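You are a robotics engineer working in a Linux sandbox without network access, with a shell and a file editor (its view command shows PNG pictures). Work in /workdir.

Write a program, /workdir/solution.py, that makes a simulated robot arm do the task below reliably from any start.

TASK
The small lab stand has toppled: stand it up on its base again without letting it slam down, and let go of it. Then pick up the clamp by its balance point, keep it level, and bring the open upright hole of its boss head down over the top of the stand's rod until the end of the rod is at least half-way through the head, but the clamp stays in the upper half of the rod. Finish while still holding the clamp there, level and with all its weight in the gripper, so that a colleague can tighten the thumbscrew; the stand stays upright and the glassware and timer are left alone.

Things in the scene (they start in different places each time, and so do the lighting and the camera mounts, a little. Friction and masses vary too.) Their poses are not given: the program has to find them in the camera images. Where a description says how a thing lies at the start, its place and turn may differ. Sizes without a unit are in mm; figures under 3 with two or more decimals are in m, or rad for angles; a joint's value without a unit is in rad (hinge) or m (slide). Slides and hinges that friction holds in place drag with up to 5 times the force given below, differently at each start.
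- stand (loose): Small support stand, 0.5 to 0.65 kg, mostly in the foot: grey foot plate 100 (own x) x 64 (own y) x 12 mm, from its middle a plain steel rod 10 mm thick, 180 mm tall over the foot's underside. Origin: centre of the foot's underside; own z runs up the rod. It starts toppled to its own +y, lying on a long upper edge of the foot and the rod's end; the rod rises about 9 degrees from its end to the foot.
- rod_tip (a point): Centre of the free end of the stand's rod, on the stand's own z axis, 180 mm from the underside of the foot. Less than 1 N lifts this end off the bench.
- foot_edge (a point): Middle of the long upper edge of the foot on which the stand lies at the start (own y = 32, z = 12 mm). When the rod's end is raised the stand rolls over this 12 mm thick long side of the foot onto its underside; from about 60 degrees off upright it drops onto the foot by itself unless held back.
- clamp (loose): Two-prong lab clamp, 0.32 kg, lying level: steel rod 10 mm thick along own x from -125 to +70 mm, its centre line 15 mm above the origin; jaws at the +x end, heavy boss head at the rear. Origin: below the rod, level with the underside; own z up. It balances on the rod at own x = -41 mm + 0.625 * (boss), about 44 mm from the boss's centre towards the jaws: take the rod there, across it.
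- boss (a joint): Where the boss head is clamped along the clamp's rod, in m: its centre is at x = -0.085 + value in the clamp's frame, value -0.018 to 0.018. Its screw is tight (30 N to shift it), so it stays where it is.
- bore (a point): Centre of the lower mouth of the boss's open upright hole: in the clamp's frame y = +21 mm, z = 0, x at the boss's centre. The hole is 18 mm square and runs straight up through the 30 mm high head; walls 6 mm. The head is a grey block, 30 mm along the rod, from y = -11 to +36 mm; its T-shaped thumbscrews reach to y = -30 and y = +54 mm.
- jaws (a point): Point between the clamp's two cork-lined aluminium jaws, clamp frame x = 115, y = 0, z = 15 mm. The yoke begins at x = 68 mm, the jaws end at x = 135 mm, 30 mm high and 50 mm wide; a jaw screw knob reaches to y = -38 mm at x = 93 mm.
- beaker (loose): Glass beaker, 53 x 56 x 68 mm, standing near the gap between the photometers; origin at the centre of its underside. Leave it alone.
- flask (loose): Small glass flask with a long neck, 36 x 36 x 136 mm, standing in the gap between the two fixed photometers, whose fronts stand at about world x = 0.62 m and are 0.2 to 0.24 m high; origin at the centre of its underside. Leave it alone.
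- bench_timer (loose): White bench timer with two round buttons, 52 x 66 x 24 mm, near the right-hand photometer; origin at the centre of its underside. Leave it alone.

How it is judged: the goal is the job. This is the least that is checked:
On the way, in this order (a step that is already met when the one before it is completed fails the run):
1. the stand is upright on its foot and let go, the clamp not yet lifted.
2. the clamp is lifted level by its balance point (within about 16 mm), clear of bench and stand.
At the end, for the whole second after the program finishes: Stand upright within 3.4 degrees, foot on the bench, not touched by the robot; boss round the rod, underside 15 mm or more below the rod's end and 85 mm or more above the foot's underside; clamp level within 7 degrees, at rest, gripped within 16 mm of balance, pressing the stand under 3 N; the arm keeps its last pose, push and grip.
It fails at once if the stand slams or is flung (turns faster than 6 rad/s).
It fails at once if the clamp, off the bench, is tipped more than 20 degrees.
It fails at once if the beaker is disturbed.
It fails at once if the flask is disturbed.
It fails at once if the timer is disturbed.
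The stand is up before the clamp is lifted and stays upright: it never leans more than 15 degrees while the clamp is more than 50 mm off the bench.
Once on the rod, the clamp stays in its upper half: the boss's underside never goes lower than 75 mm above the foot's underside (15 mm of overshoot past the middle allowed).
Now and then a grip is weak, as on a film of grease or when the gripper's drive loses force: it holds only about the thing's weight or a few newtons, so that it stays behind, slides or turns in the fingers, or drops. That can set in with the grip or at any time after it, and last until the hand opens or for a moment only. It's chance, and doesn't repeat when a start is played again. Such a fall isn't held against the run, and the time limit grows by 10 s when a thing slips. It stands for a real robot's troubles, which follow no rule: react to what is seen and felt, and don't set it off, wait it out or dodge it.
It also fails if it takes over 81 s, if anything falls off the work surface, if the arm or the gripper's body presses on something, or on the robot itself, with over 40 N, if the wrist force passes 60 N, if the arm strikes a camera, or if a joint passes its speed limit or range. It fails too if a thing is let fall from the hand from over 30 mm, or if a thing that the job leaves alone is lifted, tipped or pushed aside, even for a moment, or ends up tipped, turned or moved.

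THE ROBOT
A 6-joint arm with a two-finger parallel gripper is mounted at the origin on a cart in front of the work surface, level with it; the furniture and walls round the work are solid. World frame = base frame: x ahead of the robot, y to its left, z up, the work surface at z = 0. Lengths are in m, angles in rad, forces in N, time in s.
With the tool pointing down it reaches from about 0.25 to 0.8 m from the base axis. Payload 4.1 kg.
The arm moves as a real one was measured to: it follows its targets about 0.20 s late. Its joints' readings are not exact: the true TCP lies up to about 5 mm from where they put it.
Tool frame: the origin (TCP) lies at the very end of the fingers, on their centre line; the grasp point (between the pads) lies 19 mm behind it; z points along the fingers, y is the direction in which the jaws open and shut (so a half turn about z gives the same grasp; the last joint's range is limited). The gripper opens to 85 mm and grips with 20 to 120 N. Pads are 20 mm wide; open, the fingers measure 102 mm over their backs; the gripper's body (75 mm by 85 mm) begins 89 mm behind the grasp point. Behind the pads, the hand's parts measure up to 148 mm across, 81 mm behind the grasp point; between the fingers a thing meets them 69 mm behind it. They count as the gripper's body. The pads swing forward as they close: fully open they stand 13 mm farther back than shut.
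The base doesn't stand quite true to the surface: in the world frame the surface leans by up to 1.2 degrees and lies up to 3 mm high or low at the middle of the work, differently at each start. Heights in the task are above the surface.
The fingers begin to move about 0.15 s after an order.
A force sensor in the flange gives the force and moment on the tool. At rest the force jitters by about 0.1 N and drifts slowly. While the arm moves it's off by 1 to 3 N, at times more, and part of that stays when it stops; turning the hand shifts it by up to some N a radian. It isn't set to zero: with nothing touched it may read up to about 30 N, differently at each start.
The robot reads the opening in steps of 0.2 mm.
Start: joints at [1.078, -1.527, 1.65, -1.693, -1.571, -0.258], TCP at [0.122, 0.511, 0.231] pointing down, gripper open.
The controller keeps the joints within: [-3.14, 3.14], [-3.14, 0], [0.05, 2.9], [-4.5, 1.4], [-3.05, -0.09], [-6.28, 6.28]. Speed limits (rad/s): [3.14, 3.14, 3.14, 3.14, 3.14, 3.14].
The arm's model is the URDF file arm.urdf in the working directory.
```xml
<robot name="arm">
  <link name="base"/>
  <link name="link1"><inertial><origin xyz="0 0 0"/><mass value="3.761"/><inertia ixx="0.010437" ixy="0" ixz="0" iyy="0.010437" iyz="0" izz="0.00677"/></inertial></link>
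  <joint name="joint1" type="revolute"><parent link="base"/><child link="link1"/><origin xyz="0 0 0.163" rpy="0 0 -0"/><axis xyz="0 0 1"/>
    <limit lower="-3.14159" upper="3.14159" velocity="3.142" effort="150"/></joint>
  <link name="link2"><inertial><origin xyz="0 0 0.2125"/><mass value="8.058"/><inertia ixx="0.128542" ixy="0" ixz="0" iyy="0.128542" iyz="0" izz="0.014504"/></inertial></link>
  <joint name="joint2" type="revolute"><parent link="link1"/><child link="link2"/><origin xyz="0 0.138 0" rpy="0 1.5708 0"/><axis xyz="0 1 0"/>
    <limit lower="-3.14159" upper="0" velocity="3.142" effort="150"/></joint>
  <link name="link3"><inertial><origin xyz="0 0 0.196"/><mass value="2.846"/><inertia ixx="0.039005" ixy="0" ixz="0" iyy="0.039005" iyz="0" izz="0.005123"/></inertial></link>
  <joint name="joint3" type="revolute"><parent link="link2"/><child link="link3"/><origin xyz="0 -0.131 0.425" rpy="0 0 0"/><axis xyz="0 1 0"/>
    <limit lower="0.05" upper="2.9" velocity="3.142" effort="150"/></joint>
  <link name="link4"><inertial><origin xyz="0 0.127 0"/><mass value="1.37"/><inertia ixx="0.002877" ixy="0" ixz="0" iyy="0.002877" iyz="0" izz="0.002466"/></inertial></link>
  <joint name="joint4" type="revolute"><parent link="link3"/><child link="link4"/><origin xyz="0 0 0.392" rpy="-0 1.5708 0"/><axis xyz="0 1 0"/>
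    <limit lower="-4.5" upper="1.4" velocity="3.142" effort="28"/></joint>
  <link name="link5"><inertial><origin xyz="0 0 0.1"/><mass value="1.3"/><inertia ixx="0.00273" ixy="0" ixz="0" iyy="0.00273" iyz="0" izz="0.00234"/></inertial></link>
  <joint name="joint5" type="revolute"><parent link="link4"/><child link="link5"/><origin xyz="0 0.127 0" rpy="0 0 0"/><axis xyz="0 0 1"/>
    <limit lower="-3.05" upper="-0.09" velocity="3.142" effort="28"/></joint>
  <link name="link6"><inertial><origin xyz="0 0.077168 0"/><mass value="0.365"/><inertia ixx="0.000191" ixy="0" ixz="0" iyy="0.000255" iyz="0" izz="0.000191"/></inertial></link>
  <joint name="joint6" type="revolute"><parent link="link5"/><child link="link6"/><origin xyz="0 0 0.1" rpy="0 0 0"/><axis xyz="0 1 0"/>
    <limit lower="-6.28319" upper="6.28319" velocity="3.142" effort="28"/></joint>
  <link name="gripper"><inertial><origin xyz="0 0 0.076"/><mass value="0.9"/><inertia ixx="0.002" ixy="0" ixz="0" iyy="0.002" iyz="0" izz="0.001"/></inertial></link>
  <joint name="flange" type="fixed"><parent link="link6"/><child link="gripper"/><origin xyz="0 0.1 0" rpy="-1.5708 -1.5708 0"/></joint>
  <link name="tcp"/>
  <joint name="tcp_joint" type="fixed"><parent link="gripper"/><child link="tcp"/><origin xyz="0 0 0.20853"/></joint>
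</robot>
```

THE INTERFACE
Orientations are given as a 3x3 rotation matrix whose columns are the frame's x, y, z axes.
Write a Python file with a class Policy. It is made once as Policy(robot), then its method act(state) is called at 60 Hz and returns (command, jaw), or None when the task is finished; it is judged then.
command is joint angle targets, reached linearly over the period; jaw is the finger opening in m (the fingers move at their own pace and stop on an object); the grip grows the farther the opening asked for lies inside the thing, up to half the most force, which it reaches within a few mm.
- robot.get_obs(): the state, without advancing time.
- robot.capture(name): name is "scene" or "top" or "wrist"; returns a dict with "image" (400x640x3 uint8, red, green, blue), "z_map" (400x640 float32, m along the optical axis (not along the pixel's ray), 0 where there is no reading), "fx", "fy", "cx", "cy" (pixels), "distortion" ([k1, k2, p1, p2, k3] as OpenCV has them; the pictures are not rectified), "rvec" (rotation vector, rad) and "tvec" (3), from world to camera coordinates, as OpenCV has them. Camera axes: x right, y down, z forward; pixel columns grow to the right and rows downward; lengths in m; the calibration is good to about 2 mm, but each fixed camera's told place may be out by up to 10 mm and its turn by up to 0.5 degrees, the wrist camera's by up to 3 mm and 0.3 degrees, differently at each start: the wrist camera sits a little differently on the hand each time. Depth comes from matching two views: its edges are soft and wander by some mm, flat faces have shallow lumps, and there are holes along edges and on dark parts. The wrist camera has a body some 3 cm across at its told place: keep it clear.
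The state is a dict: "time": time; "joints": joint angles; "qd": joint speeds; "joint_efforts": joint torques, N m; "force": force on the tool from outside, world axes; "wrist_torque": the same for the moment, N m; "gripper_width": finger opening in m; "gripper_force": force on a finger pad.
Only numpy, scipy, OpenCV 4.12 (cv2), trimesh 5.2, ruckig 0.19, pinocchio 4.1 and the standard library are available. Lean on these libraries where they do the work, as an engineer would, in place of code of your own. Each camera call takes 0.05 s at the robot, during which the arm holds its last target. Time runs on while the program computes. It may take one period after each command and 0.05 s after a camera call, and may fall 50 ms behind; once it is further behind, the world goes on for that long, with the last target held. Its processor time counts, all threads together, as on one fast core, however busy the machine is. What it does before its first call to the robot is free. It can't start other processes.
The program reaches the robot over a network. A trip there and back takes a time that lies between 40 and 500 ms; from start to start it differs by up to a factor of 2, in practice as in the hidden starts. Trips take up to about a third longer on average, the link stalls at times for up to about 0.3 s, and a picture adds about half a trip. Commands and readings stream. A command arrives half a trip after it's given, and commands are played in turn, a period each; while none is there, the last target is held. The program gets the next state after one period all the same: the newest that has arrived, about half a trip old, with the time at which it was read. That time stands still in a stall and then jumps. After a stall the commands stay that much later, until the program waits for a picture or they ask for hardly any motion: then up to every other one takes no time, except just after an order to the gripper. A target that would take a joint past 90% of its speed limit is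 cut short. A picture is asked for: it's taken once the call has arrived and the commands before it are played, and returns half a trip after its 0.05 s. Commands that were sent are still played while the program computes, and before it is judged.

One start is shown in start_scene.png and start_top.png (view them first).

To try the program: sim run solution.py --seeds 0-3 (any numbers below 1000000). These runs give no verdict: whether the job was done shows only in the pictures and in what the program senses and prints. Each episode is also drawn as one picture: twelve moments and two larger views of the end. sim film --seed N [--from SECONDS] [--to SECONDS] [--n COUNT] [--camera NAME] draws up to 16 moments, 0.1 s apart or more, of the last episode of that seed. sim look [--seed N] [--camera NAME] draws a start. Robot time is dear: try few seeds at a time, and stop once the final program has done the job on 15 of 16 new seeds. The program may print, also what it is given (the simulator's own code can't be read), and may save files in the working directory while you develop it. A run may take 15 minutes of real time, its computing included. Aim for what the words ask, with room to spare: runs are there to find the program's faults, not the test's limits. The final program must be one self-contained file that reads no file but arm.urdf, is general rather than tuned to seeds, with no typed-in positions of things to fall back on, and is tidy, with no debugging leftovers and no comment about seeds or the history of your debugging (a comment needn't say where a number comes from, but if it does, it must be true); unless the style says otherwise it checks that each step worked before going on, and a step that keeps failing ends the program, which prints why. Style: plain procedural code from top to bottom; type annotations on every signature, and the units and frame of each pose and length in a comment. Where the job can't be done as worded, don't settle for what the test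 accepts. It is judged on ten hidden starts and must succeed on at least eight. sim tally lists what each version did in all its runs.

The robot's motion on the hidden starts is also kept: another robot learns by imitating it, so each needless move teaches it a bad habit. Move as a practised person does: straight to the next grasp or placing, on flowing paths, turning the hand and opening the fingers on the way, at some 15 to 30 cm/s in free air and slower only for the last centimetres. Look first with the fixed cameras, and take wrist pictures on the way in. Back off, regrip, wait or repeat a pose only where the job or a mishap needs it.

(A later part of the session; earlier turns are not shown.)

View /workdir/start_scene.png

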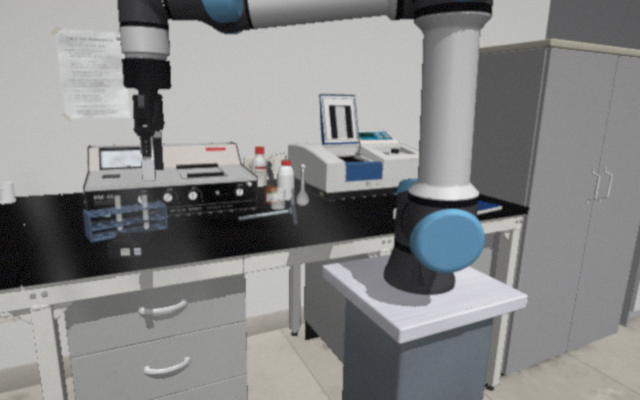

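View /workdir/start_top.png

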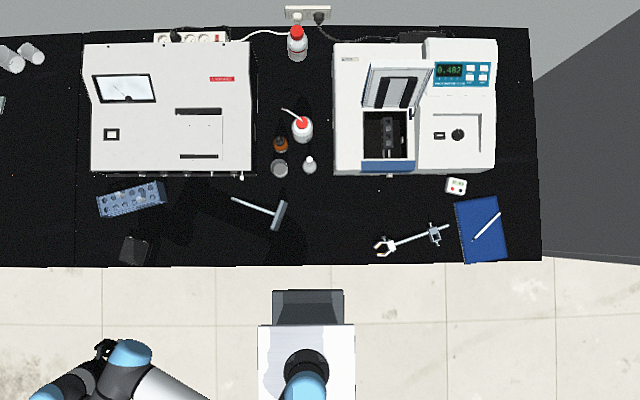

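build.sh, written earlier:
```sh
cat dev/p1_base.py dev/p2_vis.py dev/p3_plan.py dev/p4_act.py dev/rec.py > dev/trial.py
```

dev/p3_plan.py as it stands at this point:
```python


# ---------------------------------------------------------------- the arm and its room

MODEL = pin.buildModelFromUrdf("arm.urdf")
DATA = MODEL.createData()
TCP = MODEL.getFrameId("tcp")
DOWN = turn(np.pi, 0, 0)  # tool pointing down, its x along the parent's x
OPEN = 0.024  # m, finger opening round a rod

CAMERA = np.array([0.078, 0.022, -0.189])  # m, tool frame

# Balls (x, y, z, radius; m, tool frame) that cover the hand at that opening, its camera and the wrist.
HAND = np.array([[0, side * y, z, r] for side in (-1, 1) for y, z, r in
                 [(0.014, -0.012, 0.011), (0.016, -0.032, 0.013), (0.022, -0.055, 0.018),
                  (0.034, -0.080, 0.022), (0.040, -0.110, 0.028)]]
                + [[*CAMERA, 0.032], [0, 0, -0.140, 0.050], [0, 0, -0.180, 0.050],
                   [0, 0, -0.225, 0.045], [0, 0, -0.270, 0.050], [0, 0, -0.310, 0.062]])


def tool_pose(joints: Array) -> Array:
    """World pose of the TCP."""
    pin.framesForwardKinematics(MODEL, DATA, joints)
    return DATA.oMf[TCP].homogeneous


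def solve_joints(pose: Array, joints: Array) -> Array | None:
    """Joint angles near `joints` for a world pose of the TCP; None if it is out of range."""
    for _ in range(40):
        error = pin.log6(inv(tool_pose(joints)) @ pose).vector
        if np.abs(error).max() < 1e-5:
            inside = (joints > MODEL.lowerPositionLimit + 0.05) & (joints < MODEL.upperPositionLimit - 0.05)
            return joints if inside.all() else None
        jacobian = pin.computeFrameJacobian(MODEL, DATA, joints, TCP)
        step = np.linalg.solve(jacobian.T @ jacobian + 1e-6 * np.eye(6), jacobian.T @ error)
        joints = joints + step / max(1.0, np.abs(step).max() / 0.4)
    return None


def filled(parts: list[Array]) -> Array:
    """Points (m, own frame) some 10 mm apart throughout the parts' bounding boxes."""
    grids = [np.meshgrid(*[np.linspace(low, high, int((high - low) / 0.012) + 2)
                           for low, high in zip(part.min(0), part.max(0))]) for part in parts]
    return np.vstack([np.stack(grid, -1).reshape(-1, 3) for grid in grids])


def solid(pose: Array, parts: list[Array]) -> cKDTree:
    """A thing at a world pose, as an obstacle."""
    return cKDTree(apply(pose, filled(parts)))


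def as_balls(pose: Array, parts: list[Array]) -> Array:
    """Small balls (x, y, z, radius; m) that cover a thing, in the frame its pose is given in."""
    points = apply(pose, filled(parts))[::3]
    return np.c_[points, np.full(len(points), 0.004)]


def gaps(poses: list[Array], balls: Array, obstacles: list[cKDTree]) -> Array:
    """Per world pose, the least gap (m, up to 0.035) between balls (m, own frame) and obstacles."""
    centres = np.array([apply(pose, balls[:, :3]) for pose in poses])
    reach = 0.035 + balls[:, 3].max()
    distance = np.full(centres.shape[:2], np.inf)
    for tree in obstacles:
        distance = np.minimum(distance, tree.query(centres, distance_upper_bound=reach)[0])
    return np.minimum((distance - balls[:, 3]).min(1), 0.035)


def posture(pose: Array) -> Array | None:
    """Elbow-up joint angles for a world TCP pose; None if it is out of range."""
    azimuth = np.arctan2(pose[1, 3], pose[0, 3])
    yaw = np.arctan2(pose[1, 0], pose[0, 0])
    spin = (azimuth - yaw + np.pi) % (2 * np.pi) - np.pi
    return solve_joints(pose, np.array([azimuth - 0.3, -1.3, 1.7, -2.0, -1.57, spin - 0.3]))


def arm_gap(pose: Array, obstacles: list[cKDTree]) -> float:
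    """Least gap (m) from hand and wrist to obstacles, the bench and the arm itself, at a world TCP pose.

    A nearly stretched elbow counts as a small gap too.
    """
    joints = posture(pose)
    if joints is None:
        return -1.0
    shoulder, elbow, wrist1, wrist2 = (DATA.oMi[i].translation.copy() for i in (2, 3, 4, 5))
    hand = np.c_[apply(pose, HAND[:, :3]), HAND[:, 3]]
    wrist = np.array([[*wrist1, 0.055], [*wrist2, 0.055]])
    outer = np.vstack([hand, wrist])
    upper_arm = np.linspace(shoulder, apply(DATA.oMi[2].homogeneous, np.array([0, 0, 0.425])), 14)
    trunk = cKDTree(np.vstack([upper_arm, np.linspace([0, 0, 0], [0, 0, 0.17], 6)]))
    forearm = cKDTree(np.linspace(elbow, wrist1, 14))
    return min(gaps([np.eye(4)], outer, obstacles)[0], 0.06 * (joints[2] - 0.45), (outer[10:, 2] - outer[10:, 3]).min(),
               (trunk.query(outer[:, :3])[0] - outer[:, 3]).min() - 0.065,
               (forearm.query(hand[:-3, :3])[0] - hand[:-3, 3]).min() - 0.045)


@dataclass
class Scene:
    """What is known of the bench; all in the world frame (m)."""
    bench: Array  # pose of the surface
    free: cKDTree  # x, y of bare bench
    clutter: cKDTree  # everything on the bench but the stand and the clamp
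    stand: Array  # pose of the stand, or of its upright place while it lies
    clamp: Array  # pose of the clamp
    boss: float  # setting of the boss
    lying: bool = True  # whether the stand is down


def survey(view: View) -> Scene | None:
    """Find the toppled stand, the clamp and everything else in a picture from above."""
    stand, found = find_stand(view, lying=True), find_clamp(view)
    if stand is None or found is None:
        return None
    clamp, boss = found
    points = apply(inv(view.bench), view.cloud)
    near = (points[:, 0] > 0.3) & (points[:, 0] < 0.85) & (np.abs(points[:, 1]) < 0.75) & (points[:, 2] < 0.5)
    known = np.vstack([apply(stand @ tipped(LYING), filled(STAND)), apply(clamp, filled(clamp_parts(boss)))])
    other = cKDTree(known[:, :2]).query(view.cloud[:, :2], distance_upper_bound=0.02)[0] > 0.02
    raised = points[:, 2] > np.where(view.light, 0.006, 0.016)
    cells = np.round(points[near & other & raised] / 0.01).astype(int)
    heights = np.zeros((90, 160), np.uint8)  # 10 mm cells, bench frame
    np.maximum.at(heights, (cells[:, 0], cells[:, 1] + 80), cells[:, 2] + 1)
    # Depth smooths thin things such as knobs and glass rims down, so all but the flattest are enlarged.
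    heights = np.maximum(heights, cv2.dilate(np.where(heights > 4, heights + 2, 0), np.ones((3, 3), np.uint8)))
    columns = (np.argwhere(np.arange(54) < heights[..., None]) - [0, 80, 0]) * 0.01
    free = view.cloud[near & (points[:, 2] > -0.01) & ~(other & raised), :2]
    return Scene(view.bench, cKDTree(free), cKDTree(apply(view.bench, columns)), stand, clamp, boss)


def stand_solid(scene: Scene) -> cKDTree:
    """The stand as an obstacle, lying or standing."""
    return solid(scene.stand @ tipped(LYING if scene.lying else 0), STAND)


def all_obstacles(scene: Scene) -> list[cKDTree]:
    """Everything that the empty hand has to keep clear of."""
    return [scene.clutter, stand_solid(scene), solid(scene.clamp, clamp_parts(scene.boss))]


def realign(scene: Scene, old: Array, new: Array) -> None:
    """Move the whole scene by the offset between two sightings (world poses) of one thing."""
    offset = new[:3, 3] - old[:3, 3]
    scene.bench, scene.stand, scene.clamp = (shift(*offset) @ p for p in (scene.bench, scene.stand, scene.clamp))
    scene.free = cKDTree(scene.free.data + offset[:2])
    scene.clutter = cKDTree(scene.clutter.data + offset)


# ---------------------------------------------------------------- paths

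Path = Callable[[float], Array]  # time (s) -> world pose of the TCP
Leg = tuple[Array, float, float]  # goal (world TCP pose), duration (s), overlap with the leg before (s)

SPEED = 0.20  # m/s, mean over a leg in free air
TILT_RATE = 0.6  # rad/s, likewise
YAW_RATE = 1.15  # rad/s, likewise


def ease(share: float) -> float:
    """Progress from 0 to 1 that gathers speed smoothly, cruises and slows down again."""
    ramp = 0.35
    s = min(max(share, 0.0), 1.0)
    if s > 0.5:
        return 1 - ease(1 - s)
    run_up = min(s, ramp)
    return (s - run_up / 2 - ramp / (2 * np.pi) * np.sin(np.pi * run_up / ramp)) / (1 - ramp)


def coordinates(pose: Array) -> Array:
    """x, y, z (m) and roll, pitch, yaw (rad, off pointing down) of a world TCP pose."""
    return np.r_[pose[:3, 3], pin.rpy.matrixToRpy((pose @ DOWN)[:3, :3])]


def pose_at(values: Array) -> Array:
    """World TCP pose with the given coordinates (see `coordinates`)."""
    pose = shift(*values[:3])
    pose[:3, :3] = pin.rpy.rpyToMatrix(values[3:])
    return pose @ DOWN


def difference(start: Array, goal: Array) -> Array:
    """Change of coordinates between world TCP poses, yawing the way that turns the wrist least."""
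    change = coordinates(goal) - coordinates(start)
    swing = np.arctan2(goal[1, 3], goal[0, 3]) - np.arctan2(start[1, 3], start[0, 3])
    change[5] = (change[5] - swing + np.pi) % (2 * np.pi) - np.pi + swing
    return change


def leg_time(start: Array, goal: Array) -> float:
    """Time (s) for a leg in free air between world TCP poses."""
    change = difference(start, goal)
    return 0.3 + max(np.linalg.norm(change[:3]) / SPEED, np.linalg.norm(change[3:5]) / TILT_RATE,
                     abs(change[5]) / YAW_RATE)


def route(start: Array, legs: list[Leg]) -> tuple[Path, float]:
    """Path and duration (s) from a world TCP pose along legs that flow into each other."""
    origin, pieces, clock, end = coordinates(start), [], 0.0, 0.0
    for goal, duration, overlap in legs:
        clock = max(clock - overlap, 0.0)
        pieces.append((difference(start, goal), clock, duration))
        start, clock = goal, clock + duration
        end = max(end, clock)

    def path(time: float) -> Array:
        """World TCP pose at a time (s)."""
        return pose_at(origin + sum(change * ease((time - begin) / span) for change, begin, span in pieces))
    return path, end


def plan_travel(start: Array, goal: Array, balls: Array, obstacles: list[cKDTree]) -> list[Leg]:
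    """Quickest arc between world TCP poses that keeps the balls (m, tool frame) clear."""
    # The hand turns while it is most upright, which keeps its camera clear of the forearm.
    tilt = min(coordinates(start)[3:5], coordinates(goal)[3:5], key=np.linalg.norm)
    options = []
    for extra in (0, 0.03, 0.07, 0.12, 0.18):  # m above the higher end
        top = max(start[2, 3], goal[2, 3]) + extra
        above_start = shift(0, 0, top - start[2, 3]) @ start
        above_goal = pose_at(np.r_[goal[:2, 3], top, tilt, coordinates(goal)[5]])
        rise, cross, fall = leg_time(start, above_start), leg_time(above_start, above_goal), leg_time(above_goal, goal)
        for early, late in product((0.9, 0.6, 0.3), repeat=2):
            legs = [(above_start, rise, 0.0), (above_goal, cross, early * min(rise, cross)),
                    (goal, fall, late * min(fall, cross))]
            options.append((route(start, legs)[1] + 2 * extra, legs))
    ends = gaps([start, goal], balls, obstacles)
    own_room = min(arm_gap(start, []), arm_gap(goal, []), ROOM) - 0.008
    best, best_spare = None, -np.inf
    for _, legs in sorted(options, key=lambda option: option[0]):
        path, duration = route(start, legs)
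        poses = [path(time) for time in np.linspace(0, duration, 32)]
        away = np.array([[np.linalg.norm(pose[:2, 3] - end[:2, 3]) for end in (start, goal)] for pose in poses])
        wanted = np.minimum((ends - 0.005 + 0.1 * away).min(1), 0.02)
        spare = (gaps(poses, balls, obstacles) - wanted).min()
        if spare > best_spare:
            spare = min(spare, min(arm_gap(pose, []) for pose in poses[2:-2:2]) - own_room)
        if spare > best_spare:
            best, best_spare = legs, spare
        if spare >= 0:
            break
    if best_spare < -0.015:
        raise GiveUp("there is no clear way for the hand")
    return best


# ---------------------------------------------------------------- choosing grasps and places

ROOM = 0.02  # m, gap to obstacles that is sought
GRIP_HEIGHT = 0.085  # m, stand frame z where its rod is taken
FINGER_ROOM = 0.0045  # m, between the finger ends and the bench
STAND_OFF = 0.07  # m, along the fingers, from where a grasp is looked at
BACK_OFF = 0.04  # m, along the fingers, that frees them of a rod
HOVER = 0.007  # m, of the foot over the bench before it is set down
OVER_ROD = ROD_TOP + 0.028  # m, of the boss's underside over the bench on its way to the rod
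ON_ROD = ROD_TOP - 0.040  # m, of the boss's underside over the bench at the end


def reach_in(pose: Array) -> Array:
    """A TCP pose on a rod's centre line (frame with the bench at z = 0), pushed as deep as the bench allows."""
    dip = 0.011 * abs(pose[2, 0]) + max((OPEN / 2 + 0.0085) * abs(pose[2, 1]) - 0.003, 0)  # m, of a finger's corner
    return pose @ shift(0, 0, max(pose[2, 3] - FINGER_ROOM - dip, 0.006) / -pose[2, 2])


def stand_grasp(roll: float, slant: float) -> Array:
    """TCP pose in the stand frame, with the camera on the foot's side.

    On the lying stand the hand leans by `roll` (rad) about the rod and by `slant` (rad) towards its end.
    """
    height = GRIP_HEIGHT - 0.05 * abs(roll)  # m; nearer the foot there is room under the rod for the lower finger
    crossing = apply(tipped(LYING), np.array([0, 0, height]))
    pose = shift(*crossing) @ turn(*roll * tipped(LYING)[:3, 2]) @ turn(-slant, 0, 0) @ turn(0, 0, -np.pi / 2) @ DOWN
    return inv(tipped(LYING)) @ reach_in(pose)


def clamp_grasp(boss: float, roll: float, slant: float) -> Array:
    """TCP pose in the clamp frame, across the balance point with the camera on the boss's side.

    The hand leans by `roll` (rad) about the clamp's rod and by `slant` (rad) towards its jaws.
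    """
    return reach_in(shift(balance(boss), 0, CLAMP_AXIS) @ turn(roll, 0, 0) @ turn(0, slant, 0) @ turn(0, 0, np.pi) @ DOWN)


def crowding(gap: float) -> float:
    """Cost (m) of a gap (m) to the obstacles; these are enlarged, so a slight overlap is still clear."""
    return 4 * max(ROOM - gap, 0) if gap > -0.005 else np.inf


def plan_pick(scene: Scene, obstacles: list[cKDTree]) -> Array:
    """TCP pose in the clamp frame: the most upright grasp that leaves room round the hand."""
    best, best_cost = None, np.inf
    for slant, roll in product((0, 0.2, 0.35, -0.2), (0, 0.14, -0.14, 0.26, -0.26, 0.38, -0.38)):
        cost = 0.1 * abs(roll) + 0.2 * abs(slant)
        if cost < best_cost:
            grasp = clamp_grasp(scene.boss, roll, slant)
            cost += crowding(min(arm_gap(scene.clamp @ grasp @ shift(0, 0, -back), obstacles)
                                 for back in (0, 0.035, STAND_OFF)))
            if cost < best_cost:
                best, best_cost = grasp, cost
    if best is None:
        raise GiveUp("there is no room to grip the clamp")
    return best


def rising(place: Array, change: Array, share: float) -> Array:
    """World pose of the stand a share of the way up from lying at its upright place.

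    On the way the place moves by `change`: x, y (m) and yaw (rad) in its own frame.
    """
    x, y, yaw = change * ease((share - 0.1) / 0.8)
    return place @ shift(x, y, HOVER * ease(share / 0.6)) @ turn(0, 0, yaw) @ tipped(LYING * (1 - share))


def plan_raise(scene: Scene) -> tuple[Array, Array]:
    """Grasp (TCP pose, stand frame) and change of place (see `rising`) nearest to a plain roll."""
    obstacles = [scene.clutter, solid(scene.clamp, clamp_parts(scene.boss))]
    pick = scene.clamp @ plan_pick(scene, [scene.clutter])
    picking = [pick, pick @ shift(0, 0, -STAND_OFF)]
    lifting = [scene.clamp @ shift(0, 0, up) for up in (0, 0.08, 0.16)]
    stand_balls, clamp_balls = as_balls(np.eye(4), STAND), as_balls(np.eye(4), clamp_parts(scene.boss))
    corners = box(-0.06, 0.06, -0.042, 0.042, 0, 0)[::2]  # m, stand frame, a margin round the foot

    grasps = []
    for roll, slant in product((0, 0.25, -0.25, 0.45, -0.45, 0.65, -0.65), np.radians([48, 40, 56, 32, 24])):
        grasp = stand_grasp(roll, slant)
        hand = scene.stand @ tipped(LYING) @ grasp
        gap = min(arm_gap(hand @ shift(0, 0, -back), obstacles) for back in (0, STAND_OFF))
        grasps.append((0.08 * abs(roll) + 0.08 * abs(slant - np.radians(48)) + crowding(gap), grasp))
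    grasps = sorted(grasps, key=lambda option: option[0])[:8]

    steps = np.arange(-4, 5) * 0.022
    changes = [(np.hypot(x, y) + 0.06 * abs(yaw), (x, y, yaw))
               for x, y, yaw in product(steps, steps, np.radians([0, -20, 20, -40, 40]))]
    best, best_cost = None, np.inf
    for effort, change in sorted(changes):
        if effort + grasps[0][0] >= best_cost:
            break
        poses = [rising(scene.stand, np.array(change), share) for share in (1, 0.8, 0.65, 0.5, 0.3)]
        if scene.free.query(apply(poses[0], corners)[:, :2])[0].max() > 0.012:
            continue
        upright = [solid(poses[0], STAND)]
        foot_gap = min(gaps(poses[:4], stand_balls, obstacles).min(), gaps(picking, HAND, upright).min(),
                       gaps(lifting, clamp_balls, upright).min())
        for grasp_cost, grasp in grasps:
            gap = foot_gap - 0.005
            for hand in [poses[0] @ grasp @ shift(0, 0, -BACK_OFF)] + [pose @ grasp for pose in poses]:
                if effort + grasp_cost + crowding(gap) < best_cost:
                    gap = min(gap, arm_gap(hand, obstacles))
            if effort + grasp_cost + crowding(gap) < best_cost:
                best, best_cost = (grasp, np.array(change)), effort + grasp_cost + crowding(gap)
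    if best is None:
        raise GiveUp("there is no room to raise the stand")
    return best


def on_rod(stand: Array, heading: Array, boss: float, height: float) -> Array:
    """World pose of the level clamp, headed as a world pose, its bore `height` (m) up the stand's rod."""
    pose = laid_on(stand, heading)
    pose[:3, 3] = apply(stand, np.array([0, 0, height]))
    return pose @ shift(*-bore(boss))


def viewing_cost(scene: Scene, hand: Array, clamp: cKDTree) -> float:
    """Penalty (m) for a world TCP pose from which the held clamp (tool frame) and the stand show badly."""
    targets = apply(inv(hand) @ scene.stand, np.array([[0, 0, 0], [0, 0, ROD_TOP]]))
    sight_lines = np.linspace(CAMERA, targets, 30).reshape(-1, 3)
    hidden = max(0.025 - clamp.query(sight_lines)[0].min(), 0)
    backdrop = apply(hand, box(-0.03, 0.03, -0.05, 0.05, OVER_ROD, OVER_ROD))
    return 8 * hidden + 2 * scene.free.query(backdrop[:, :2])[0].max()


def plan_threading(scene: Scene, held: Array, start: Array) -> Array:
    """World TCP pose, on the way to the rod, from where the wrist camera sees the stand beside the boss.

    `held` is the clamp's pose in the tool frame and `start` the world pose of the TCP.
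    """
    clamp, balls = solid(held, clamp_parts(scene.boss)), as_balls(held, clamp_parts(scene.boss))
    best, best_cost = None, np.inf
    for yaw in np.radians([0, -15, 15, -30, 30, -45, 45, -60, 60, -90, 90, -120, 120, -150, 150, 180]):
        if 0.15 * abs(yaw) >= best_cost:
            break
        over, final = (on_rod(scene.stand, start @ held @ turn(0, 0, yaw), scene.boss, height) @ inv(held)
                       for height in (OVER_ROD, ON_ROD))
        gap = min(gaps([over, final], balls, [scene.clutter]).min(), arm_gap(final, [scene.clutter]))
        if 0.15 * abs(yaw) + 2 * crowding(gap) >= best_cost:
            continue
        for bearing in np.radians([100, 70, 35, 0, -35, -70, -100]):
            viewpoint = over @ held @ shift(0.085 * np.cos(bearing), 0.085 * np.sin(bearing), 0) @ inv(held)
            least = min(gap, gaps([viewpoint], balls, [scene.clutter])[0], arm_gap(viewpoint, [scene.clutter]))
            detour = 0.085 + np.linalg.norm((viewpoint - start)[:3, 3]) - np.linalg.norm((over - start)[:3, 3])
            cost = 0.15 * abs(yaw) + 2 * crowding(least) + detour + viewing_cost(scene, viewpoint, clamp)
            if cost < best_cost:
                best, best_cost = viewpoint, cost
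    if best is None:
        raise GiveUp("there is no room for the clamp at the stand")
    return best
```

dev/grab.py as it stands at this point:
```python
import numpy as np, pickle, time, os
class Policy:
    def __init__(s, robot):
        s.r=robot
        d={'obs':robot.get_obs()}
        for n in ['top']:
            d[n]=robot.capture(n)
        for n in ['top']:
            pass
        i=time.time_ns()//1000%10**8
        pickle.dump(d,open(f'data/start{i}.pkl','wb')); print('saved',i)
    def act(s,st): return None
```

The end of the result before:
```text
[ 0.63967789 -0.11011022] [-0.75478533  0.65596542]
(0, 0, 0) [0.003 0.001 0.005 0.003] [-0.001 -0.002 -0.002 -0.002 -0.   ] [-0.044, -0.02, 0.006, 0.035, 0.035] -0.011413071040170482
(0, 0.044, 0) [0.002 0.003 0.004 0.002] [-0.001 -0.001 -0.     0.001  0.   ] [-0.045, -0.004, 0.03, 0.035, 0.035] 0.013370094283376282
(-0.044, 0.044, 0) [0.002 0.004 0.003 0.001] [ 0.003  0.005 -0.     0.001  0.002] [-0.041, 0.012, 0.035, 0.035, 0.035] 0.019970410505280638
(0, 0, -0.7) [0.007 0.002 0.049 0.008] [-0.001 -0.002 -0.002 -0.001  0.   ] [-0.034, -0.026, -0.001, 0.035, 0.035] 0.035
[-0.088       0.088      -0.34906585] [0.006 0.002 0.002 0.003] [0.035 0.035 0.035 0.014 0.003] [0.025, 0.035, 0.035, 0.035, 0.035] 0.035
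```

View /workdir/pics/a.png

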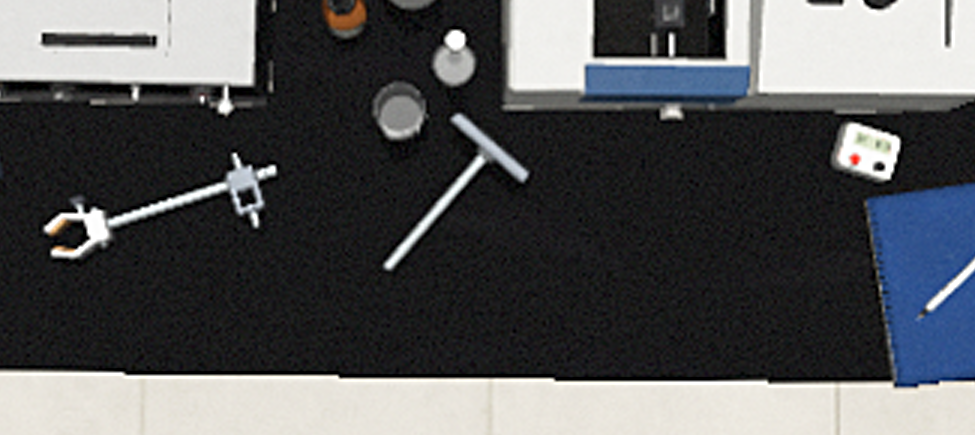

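```bash
cd /workdir; python - <<'E'
exec(open('dev/ed.py').read())
f='dev/p3_plan.py'
between(f,'    steps = np.arange(-4, 5)','        for grasp_cost, grasp in grasps','''    steps = np.array([0, 0.02, 0.04, 0.065, 0.095, 0.13])  # m
    steps = np.r_[steps, -steps[1:]]
    changes = [(np.hypot(x, y) + 0.06 * abs(yaw), (x, y, yaw))
               for x, y, yaw in product(steps, steps, np.radians([0, -20, 20, -40, 40]))]
    excused = max(ROOM - gaps([scene.stand @ tipped(LYING)], stand_balls, obstacles)[0], 0)  # m, as it lies
    best, best_cost = None, np.inf
    for effort, change in sorted(changes):
        if effort + grasps[0][0] >= best_cost:
            break
        place = rising(scene.stand, np.array(change), 1)
        if (scene.free.query(apply(place, corners)[:, :2])[0].max() > 0.012
                or effort + grasps[0][0] + crowding(gaps([place], stand_balls, obstacles)[0] - 0.005) >= best_cost):
            continue
        poses = [place] + [rising(scene.stand, np.array(change), share) for share in (0.8, 0.65, 0.5, 0.35, 0.2)]
        upright = [solid(place, STAND)]
        foot_gap = min((gaps(poses, stand_balls, obstacles) + excused * np.array([0, 0, 0, 0.5, 1, 1])).min(),
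                       gaps(picking, HAND, upright).min(), gaps(lifting, clamp_balls, upright).min())
''')
sub(f,[("ease((share - 0.1) / 0.8)","ease(share / 0.85)"),("ease(share / 0.6)","ease(share / 0.5)"),("[poses[0] @ grasp @","[place @ grasp @")])
sub('dev/grab.py',[("i=time.time_ns()//1000%10**8","i=time.time_ns()//1000%10**9")])
E
sh dev/build.sh; mkdir -p data/old; mv data/start* data/old; sim run dev/grab.py --seeds 200-239 | grep -E "^seed|saved" | paste - - | awk '{print $2,$NF}' | tr -d : | while read s n; do [ -f data/start$n.pkl ] && mv data/start$n.pkl data/start_$s.pkl; done; python dev/t2.py
```

```text
_200 [1.  0.9] [0.47 0.22] [ 0.49 -0.35] [0. 0. 0.] lean 32 -0.0 0 yaw 0.0 v [1.4 1.  0.6 0.6] [35. 18. 35. 35.] [3.2 3.  3.1 3.7] [0.47 0.16 0.02 0.08]
_201 [1.   0.92] [0.5  0.23] [ 0.52 -0.17] [0. 0. 0.] lean 32 -0.0 0 yaw 0.0 v [1.5 1.  0.7 0.6] [23. 20. 35. 35.] [2.9 3.  2.3 2.9] [0.47 0.16 0.02 0.08]
_202 [1.   0.93] [0.57 0.17] [ 0.53 -0.24] [0. 0. 0.] lean 40 -0.0 0 yaw -0.0 v [1.6 0.9 0.7 0.6] [ 9.  5. 35. 33.] [3.  3.  2.3 3.2] [0.46 0.17 0.03 0.09]
_203 [0.99 0.93] [0.53 0.21] [ 0.51 -0.18] [0. 0. 0.] lean 28 -0.2 0 yaw -0.0 v [1.3 1.1 0.8 0.6] [24. 21. 35. 35.] [3.2 3.  2.6 3. ] [0.57 0.15 0.02 0.09]
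_204 [1.   0.94] [0.43 0.16] [ 0.49 -0.26] [0. 0. 0.] lean 32 -0.0 0 yaw 0.0 v [1.5 1.1 0.6 0.6] [21. 18. 35. 35.] [2.9 3.  2.3 2.8] [0.47 0.15 0.02 0.07]
_205 [0.99 0.94] [0.52 0.08] [ 0.51 -0.26] [-0.07  0.    0.  ] lean 24 -0.0 0 yaw 0.0 v [1.2 1.1 0.7 0.6] [25. 25. 35. 35.] [3.  3.  2.6 2.8] [0.32 0.25 0.02 0.27]
_206 [0.99 0.89] [0.49 0.05] [ 0.54 -0.37] [0. 0. 0.] lean 35 0.2 0 yaw 0.0 v [1.5 1.  0.6 0.5] [23. 21. 25. 23.] [3.  3.  2.4 3. ] [0.46 0.16 0.02 0.08]
_207 [1.  0.9] [0.51 0.14] [ 0.52 -0.38] [ 0.    0.   -0.35] lean 24 0.0 0 yaw 0.0 v [1.3 1.  0.5 0.5] [29. 28. 27. 29.] [2.6 3.  2.8 3.5] [0.46 0.2  0.02 0.08]
_208 [0.99 0.94] [0.42 0.19] [ 0.55 -0.34] [0. 0. 0.] lean 32 0.0 8 yaw 0.0 v [1.5 1.1 0.5 0.6] [27. 23. 35. 27.] [3.  3.  3.  3.7] [0.46 0.16 0.03 0.08]
_209 [0.99 0.92] [ 0.45 -0.35] [0.56 0.19] [0. 0. 0.] lean 32 0.0 15 yaw 0.0 v [0.9 1.  0.9 0.8] [26. 32. 29. 23.] [4.4 3.  3.6 2.5] [0.46 0.16 0.14 0.04]
_210 [0.99 0.93] [ 0.45 -0.38] [0.45 0.23] [0. 0. 0.] lean 56 0.0 0 yaw -0.0 v [1.8 1.8 1.  0.7] [35. 35. 10. 35.] [4.4 3.  4.6 2.9] [0.46 0.17 0.29 0.04]
_211 [1.   0.92] [0.42 0.13] [ 0.48 -0.34] [0. 0. 0.] lean 24 0.0 0 yaw 0.0 v [1.3 1.1 0.6 0.6] [27. 26. 35. 35.] [2.8 3.  2.6 3.2] [0.45 0.16 0.02 0.08]
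_212 [0.98 0.91] [ 0.57 -0.36] [0.48 0.07] [-0.02  0.02  0.  ] lean 50 -0.3 0 yaw 0.3 v [1.7 1.4 1.3 0.7] [35. 17. 10. 35.] [4.6 3.  2.9 1.9] [0.45 0.24 0.27 0.07]
_213 [0.98 0.92] [ 0.42 -0.32] [0.49 0.22] [0. 0. 0.] lean 32 -0.0 0 yaw -0.0 v [0.9 1.  1.3 0.6] [30. 35. 35. 35.] [4.2 3.  3.6 2.6] [0.46 0.16 0.15 0.04]
_214 [0.88 0.92] [0.54 0.15] [ 0.54 -0.2 ] [-0.1   0.02 -0.35] lean 24 -0.0 8 yaw 0.0 v [1.3 1.1 0.8 0.6] [29. 20. 35. 24.] [2.6 3.  2.6 2.5] [0.46 1.15 0.03 0.21]
_215 [1.   0.91] [0.55 0.17] [ 0.5  -0.38] [-0.02  0.   -0.35] lean 24 0.0 0 yaw 0.0 v [1.3 1.1 0.7 0.6] [25. 25. 35. 35.] [2.8 3.  3.  3.9] [0.46 0.23 0.02 0.08]
_216 [1.   0.94] [0.46 0.21] [ 0.54 -0.23] [0. 0. 0.] lean 24 0.0 0 yaw 0.0 v [1.4 1.  0.6 0.6] [25. 25. 18. 22.] [2.7 3.  2.6 3. ] [0.45 0.16 0.02 0.07]
_217 [0.93 0.72] [0.46 0.18] [ 0.43 -0.35] [-0.02  0.    0.  ] lean 24 0.0 0 yaw -0.0 v [1.4 1.  0.6 0.6] [25. 25. 29. 13.] [2.7 3.  2.8 3.6] [0.45 0.18 0.03 0.09]
_218 [1.   0.95] [0.45 0.04] [ 0.52 -0.39] [0. 0. 0.] lean 24 0.0 0 yaw 0.0 v [1.2 0.9 0.6 0.5] [24. 24. 35. 35.] [2.9 3.  2.6 2.9] [0.46 0.15 0.02 0.06]
_219 [0.99 0.92] [ 0.53 -0.34] [0.53 0.04] [0. 0. 0.] lean 50 -0.2 0 yaw 0.3 v [1.7 1.4 1.2 0.7] [35. 25. 17. 35.] [4.5 3.  2.8 1.7] [0.46 0.17 0.14 0.05]
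_220 [0.99 0.92] [ 0.53 -0.17] [0.5  0.15] [ 0.    0.   -0.35] lean 48 -0.0 0 yaw -0.0 v [1.8 1.7 1.1 0.7] [35. 26. 19. 35.] [3.7 3.  2.5 1.5] [0.45 0.18 0.11 0.04]
_221 [0.85 0.91] [0.56 0.23] [ 0.41 -0.28] [-0.02  0.02 -0.35] lean 28 -0.2 0 yaw 0.0 v [1.3 1.1 0.7 0.7] [32. 23. 33. 35.] [2.5 3.  2.9 3.8] [0.63 0.37 0.02 0.09]
_222 [0.99 0.9 ] [ 0.52 -0.26] [0.44 0.14] [0. 0. 0.] lean 50 -0.2 0 yaw -0.0 v [2.  1.7 1.1 0.7] [35. 31. 26. 35.] [4.1 3.  2.9 1.9] [0.46 0.16 0.13 0.04]
_223 [0.99 0.95] [ 0.48 -0.4 ] [0.47 0.26] [0. 0. 0.] lean 48 -0.0 0 yaw 0.0 v [1.  1.1 0.9 0.6] [26. 33.  9. 35.] [4.7 3.  4.5 3.1] [0.46 0.16 0.27 0.05]
_224 [0.99 0.92] [ 0.5  -0.25] [0.58 0.15] [0. 0. 0.] lean 32 0.0 15 yaw 0.0 v [0.9 1.  1.2 0.8] [30. 35. 31. 20.] [4.1 3.  2.9 1.9] [0.46 0.16 0.14 0.04]
_225 [0.99 0.91] [0.51 0.04] [ 0.52 -0.35] [0. 0. 0.] lean 24 0.0 0 yaw 0.0 v [1.2 1.2 0.6 0.5] [29. 11. 35. 29.] [3.2 3.  2.6 2.9] [0.46 0.15 0.02 0.07]
_226 [0.94 0.91] [0.42 0.05] [ 0.48 -0.39] [0.02 0.   0.  ] lean 24 0.0 0 yaw 0.0 v [1.2 1.  0.8 0.6] [26. 25. 35. 35.] [3.  3.  2.6 3. ] [0.45 0.15 0.02 0.22]
_227 [0.98 0.93] [ 0.53 -0.23] [0.44 0.1 ] [-0.02  0.02  0.  ] lean 48 0.0 0 yaw -0.0 v [1.1 1.  1.1 0.7] [25. 26. 21. 35.] [4.  3.  2.5 1.5] [0.46 0.19 0.12 0.04]
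_228 [0.92 0.91] [0.45 0.15] [ 0.56 -0.35] [0. 0. 0.] lean 24 -0.0 15 yaw -0.0 v [1.3 1.1 0.7 0.6] [28. 27. 35. 22.] [2.9 3.  2.8 3.7] [0.46 0.16 0.03 0.23]
_229 [1.   0.92] [0.49 0.14] [ 0.46 -0.39] [ 0.    0.   -0.35] lean 24 0.0 0 yaw 0.3 v [1.3 1.3 0.6 0.6] [27. 26. 28. 35.] [2.9 3.  2.9 4.1] [0.46 0.19 0.02 0.21]
_230 [0.99 0.93] [ 0.48 -0.31] [0.45 0.28] [0. 0. 0.] lean 48 -0.0 0 yaw 0.0 v [1.4 1.4 1.  0.6] [35. 35. 12. 35.] [4.2 3.  4.1 2.8] [0.46 0.16 0.19 0.05]
_231 [0.98 0.91] [ 0.49 -0.39] [0.48 0.17] [0. 0. 0.] lean 32 -0.0 0 yaw 0.0 v [0.9 1.  1.  0.7] [24. 30. 16. 35.] [4.7 3.  3.7 2.6] [0.45 0.16 0.14 0.05]
_232 [0.97 0.95] [ 0.52 -0.24] [0.48 0.11] [0. 0. 0.] lean 32 0.0 0 yaw 0.0 v [0.9 1.  1.1 0.7] [32. 32. 26. 35.] [4.  3.  2.7 1.6] [0.45 0.16 0.14 0.05]
_233 [0.98 0.95] [ 0.43 -0.37] [0.56 0.19] [0. 0. 0.] lean 48 -0.0 15 yaw 0.0 v [1.2 1.1 0.9 0.7] [31. 35. 25. 18.] [4.4 3.  3.7 2.7] [0.48 0.23 0.24 0.04]
_234 [0.99 0.94] [0.57 0.2 ] [ 0.51 -0.28] [-0.02  0.   -0.35] lean 24 -0.0 0 yaw 0.3 v [1.3 1.2 0.6 0.6] [26. 27. 29. 35.] [2.7 3.  2.6 3.5] [0.48 0.23 0.02 0.1 ]
_235 [0.99 0.94] [ 0.54 -0.39] [0.52 0.08] [0.   0.02 0.  ] lean 50 -0.2 0 yaw -0.0 v [1.2 1.1 0.9 0.7] [35. 35. 23. 35.] [4.8 3.  3.1 2.2] [0.45 0.18 0.14 0.05]
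_236 [0.98 0.95] [ 0.48 -0.37] [0.54 0.14] [0. 0. 0.] lean 56 -0.0 0 yaw 0.0 v [1.3 1.3 1.  0.6] [35. 35. 14. 35.] [4.5 3.  3.4 2.4] [0.46 0.18 0.28 0.1 ]
_237 [0.97 0.93] [0.47 0.06] [ 0.44 -0.25] [0. 0. 0.] lean 35 0.3 0 yaw 0.0 v [1.5 0.9 0.6 0.7] [22. 20. 24. 35.] [2.9 3.  2.3 2.8] [0.46 0.19 0.05 0.39]
_238 [1.   0.93] [0.41 0.06] [ 0.52 -0.36] [0. 0. 0.] lean 24 0.0 0 yaw 0.0 v [1.2 0.9 0.6 0.5] [27. 28. 22. 22.] [2.8 3.  2.6 2.8] [0.46 0.15 0.02 0.07]
_239 [0.98 0.92] [0.45 0.03] [ 0.45 -0.32] [0. 0. 0.] lean 32 -0.0 0 yaw 0.0 v [1.4 1.2 0.7 0.6] [25. 21. 35. 35.] [3.3 3.  2.3 2.4] [0.45 0.15 0.02 0.08]
```

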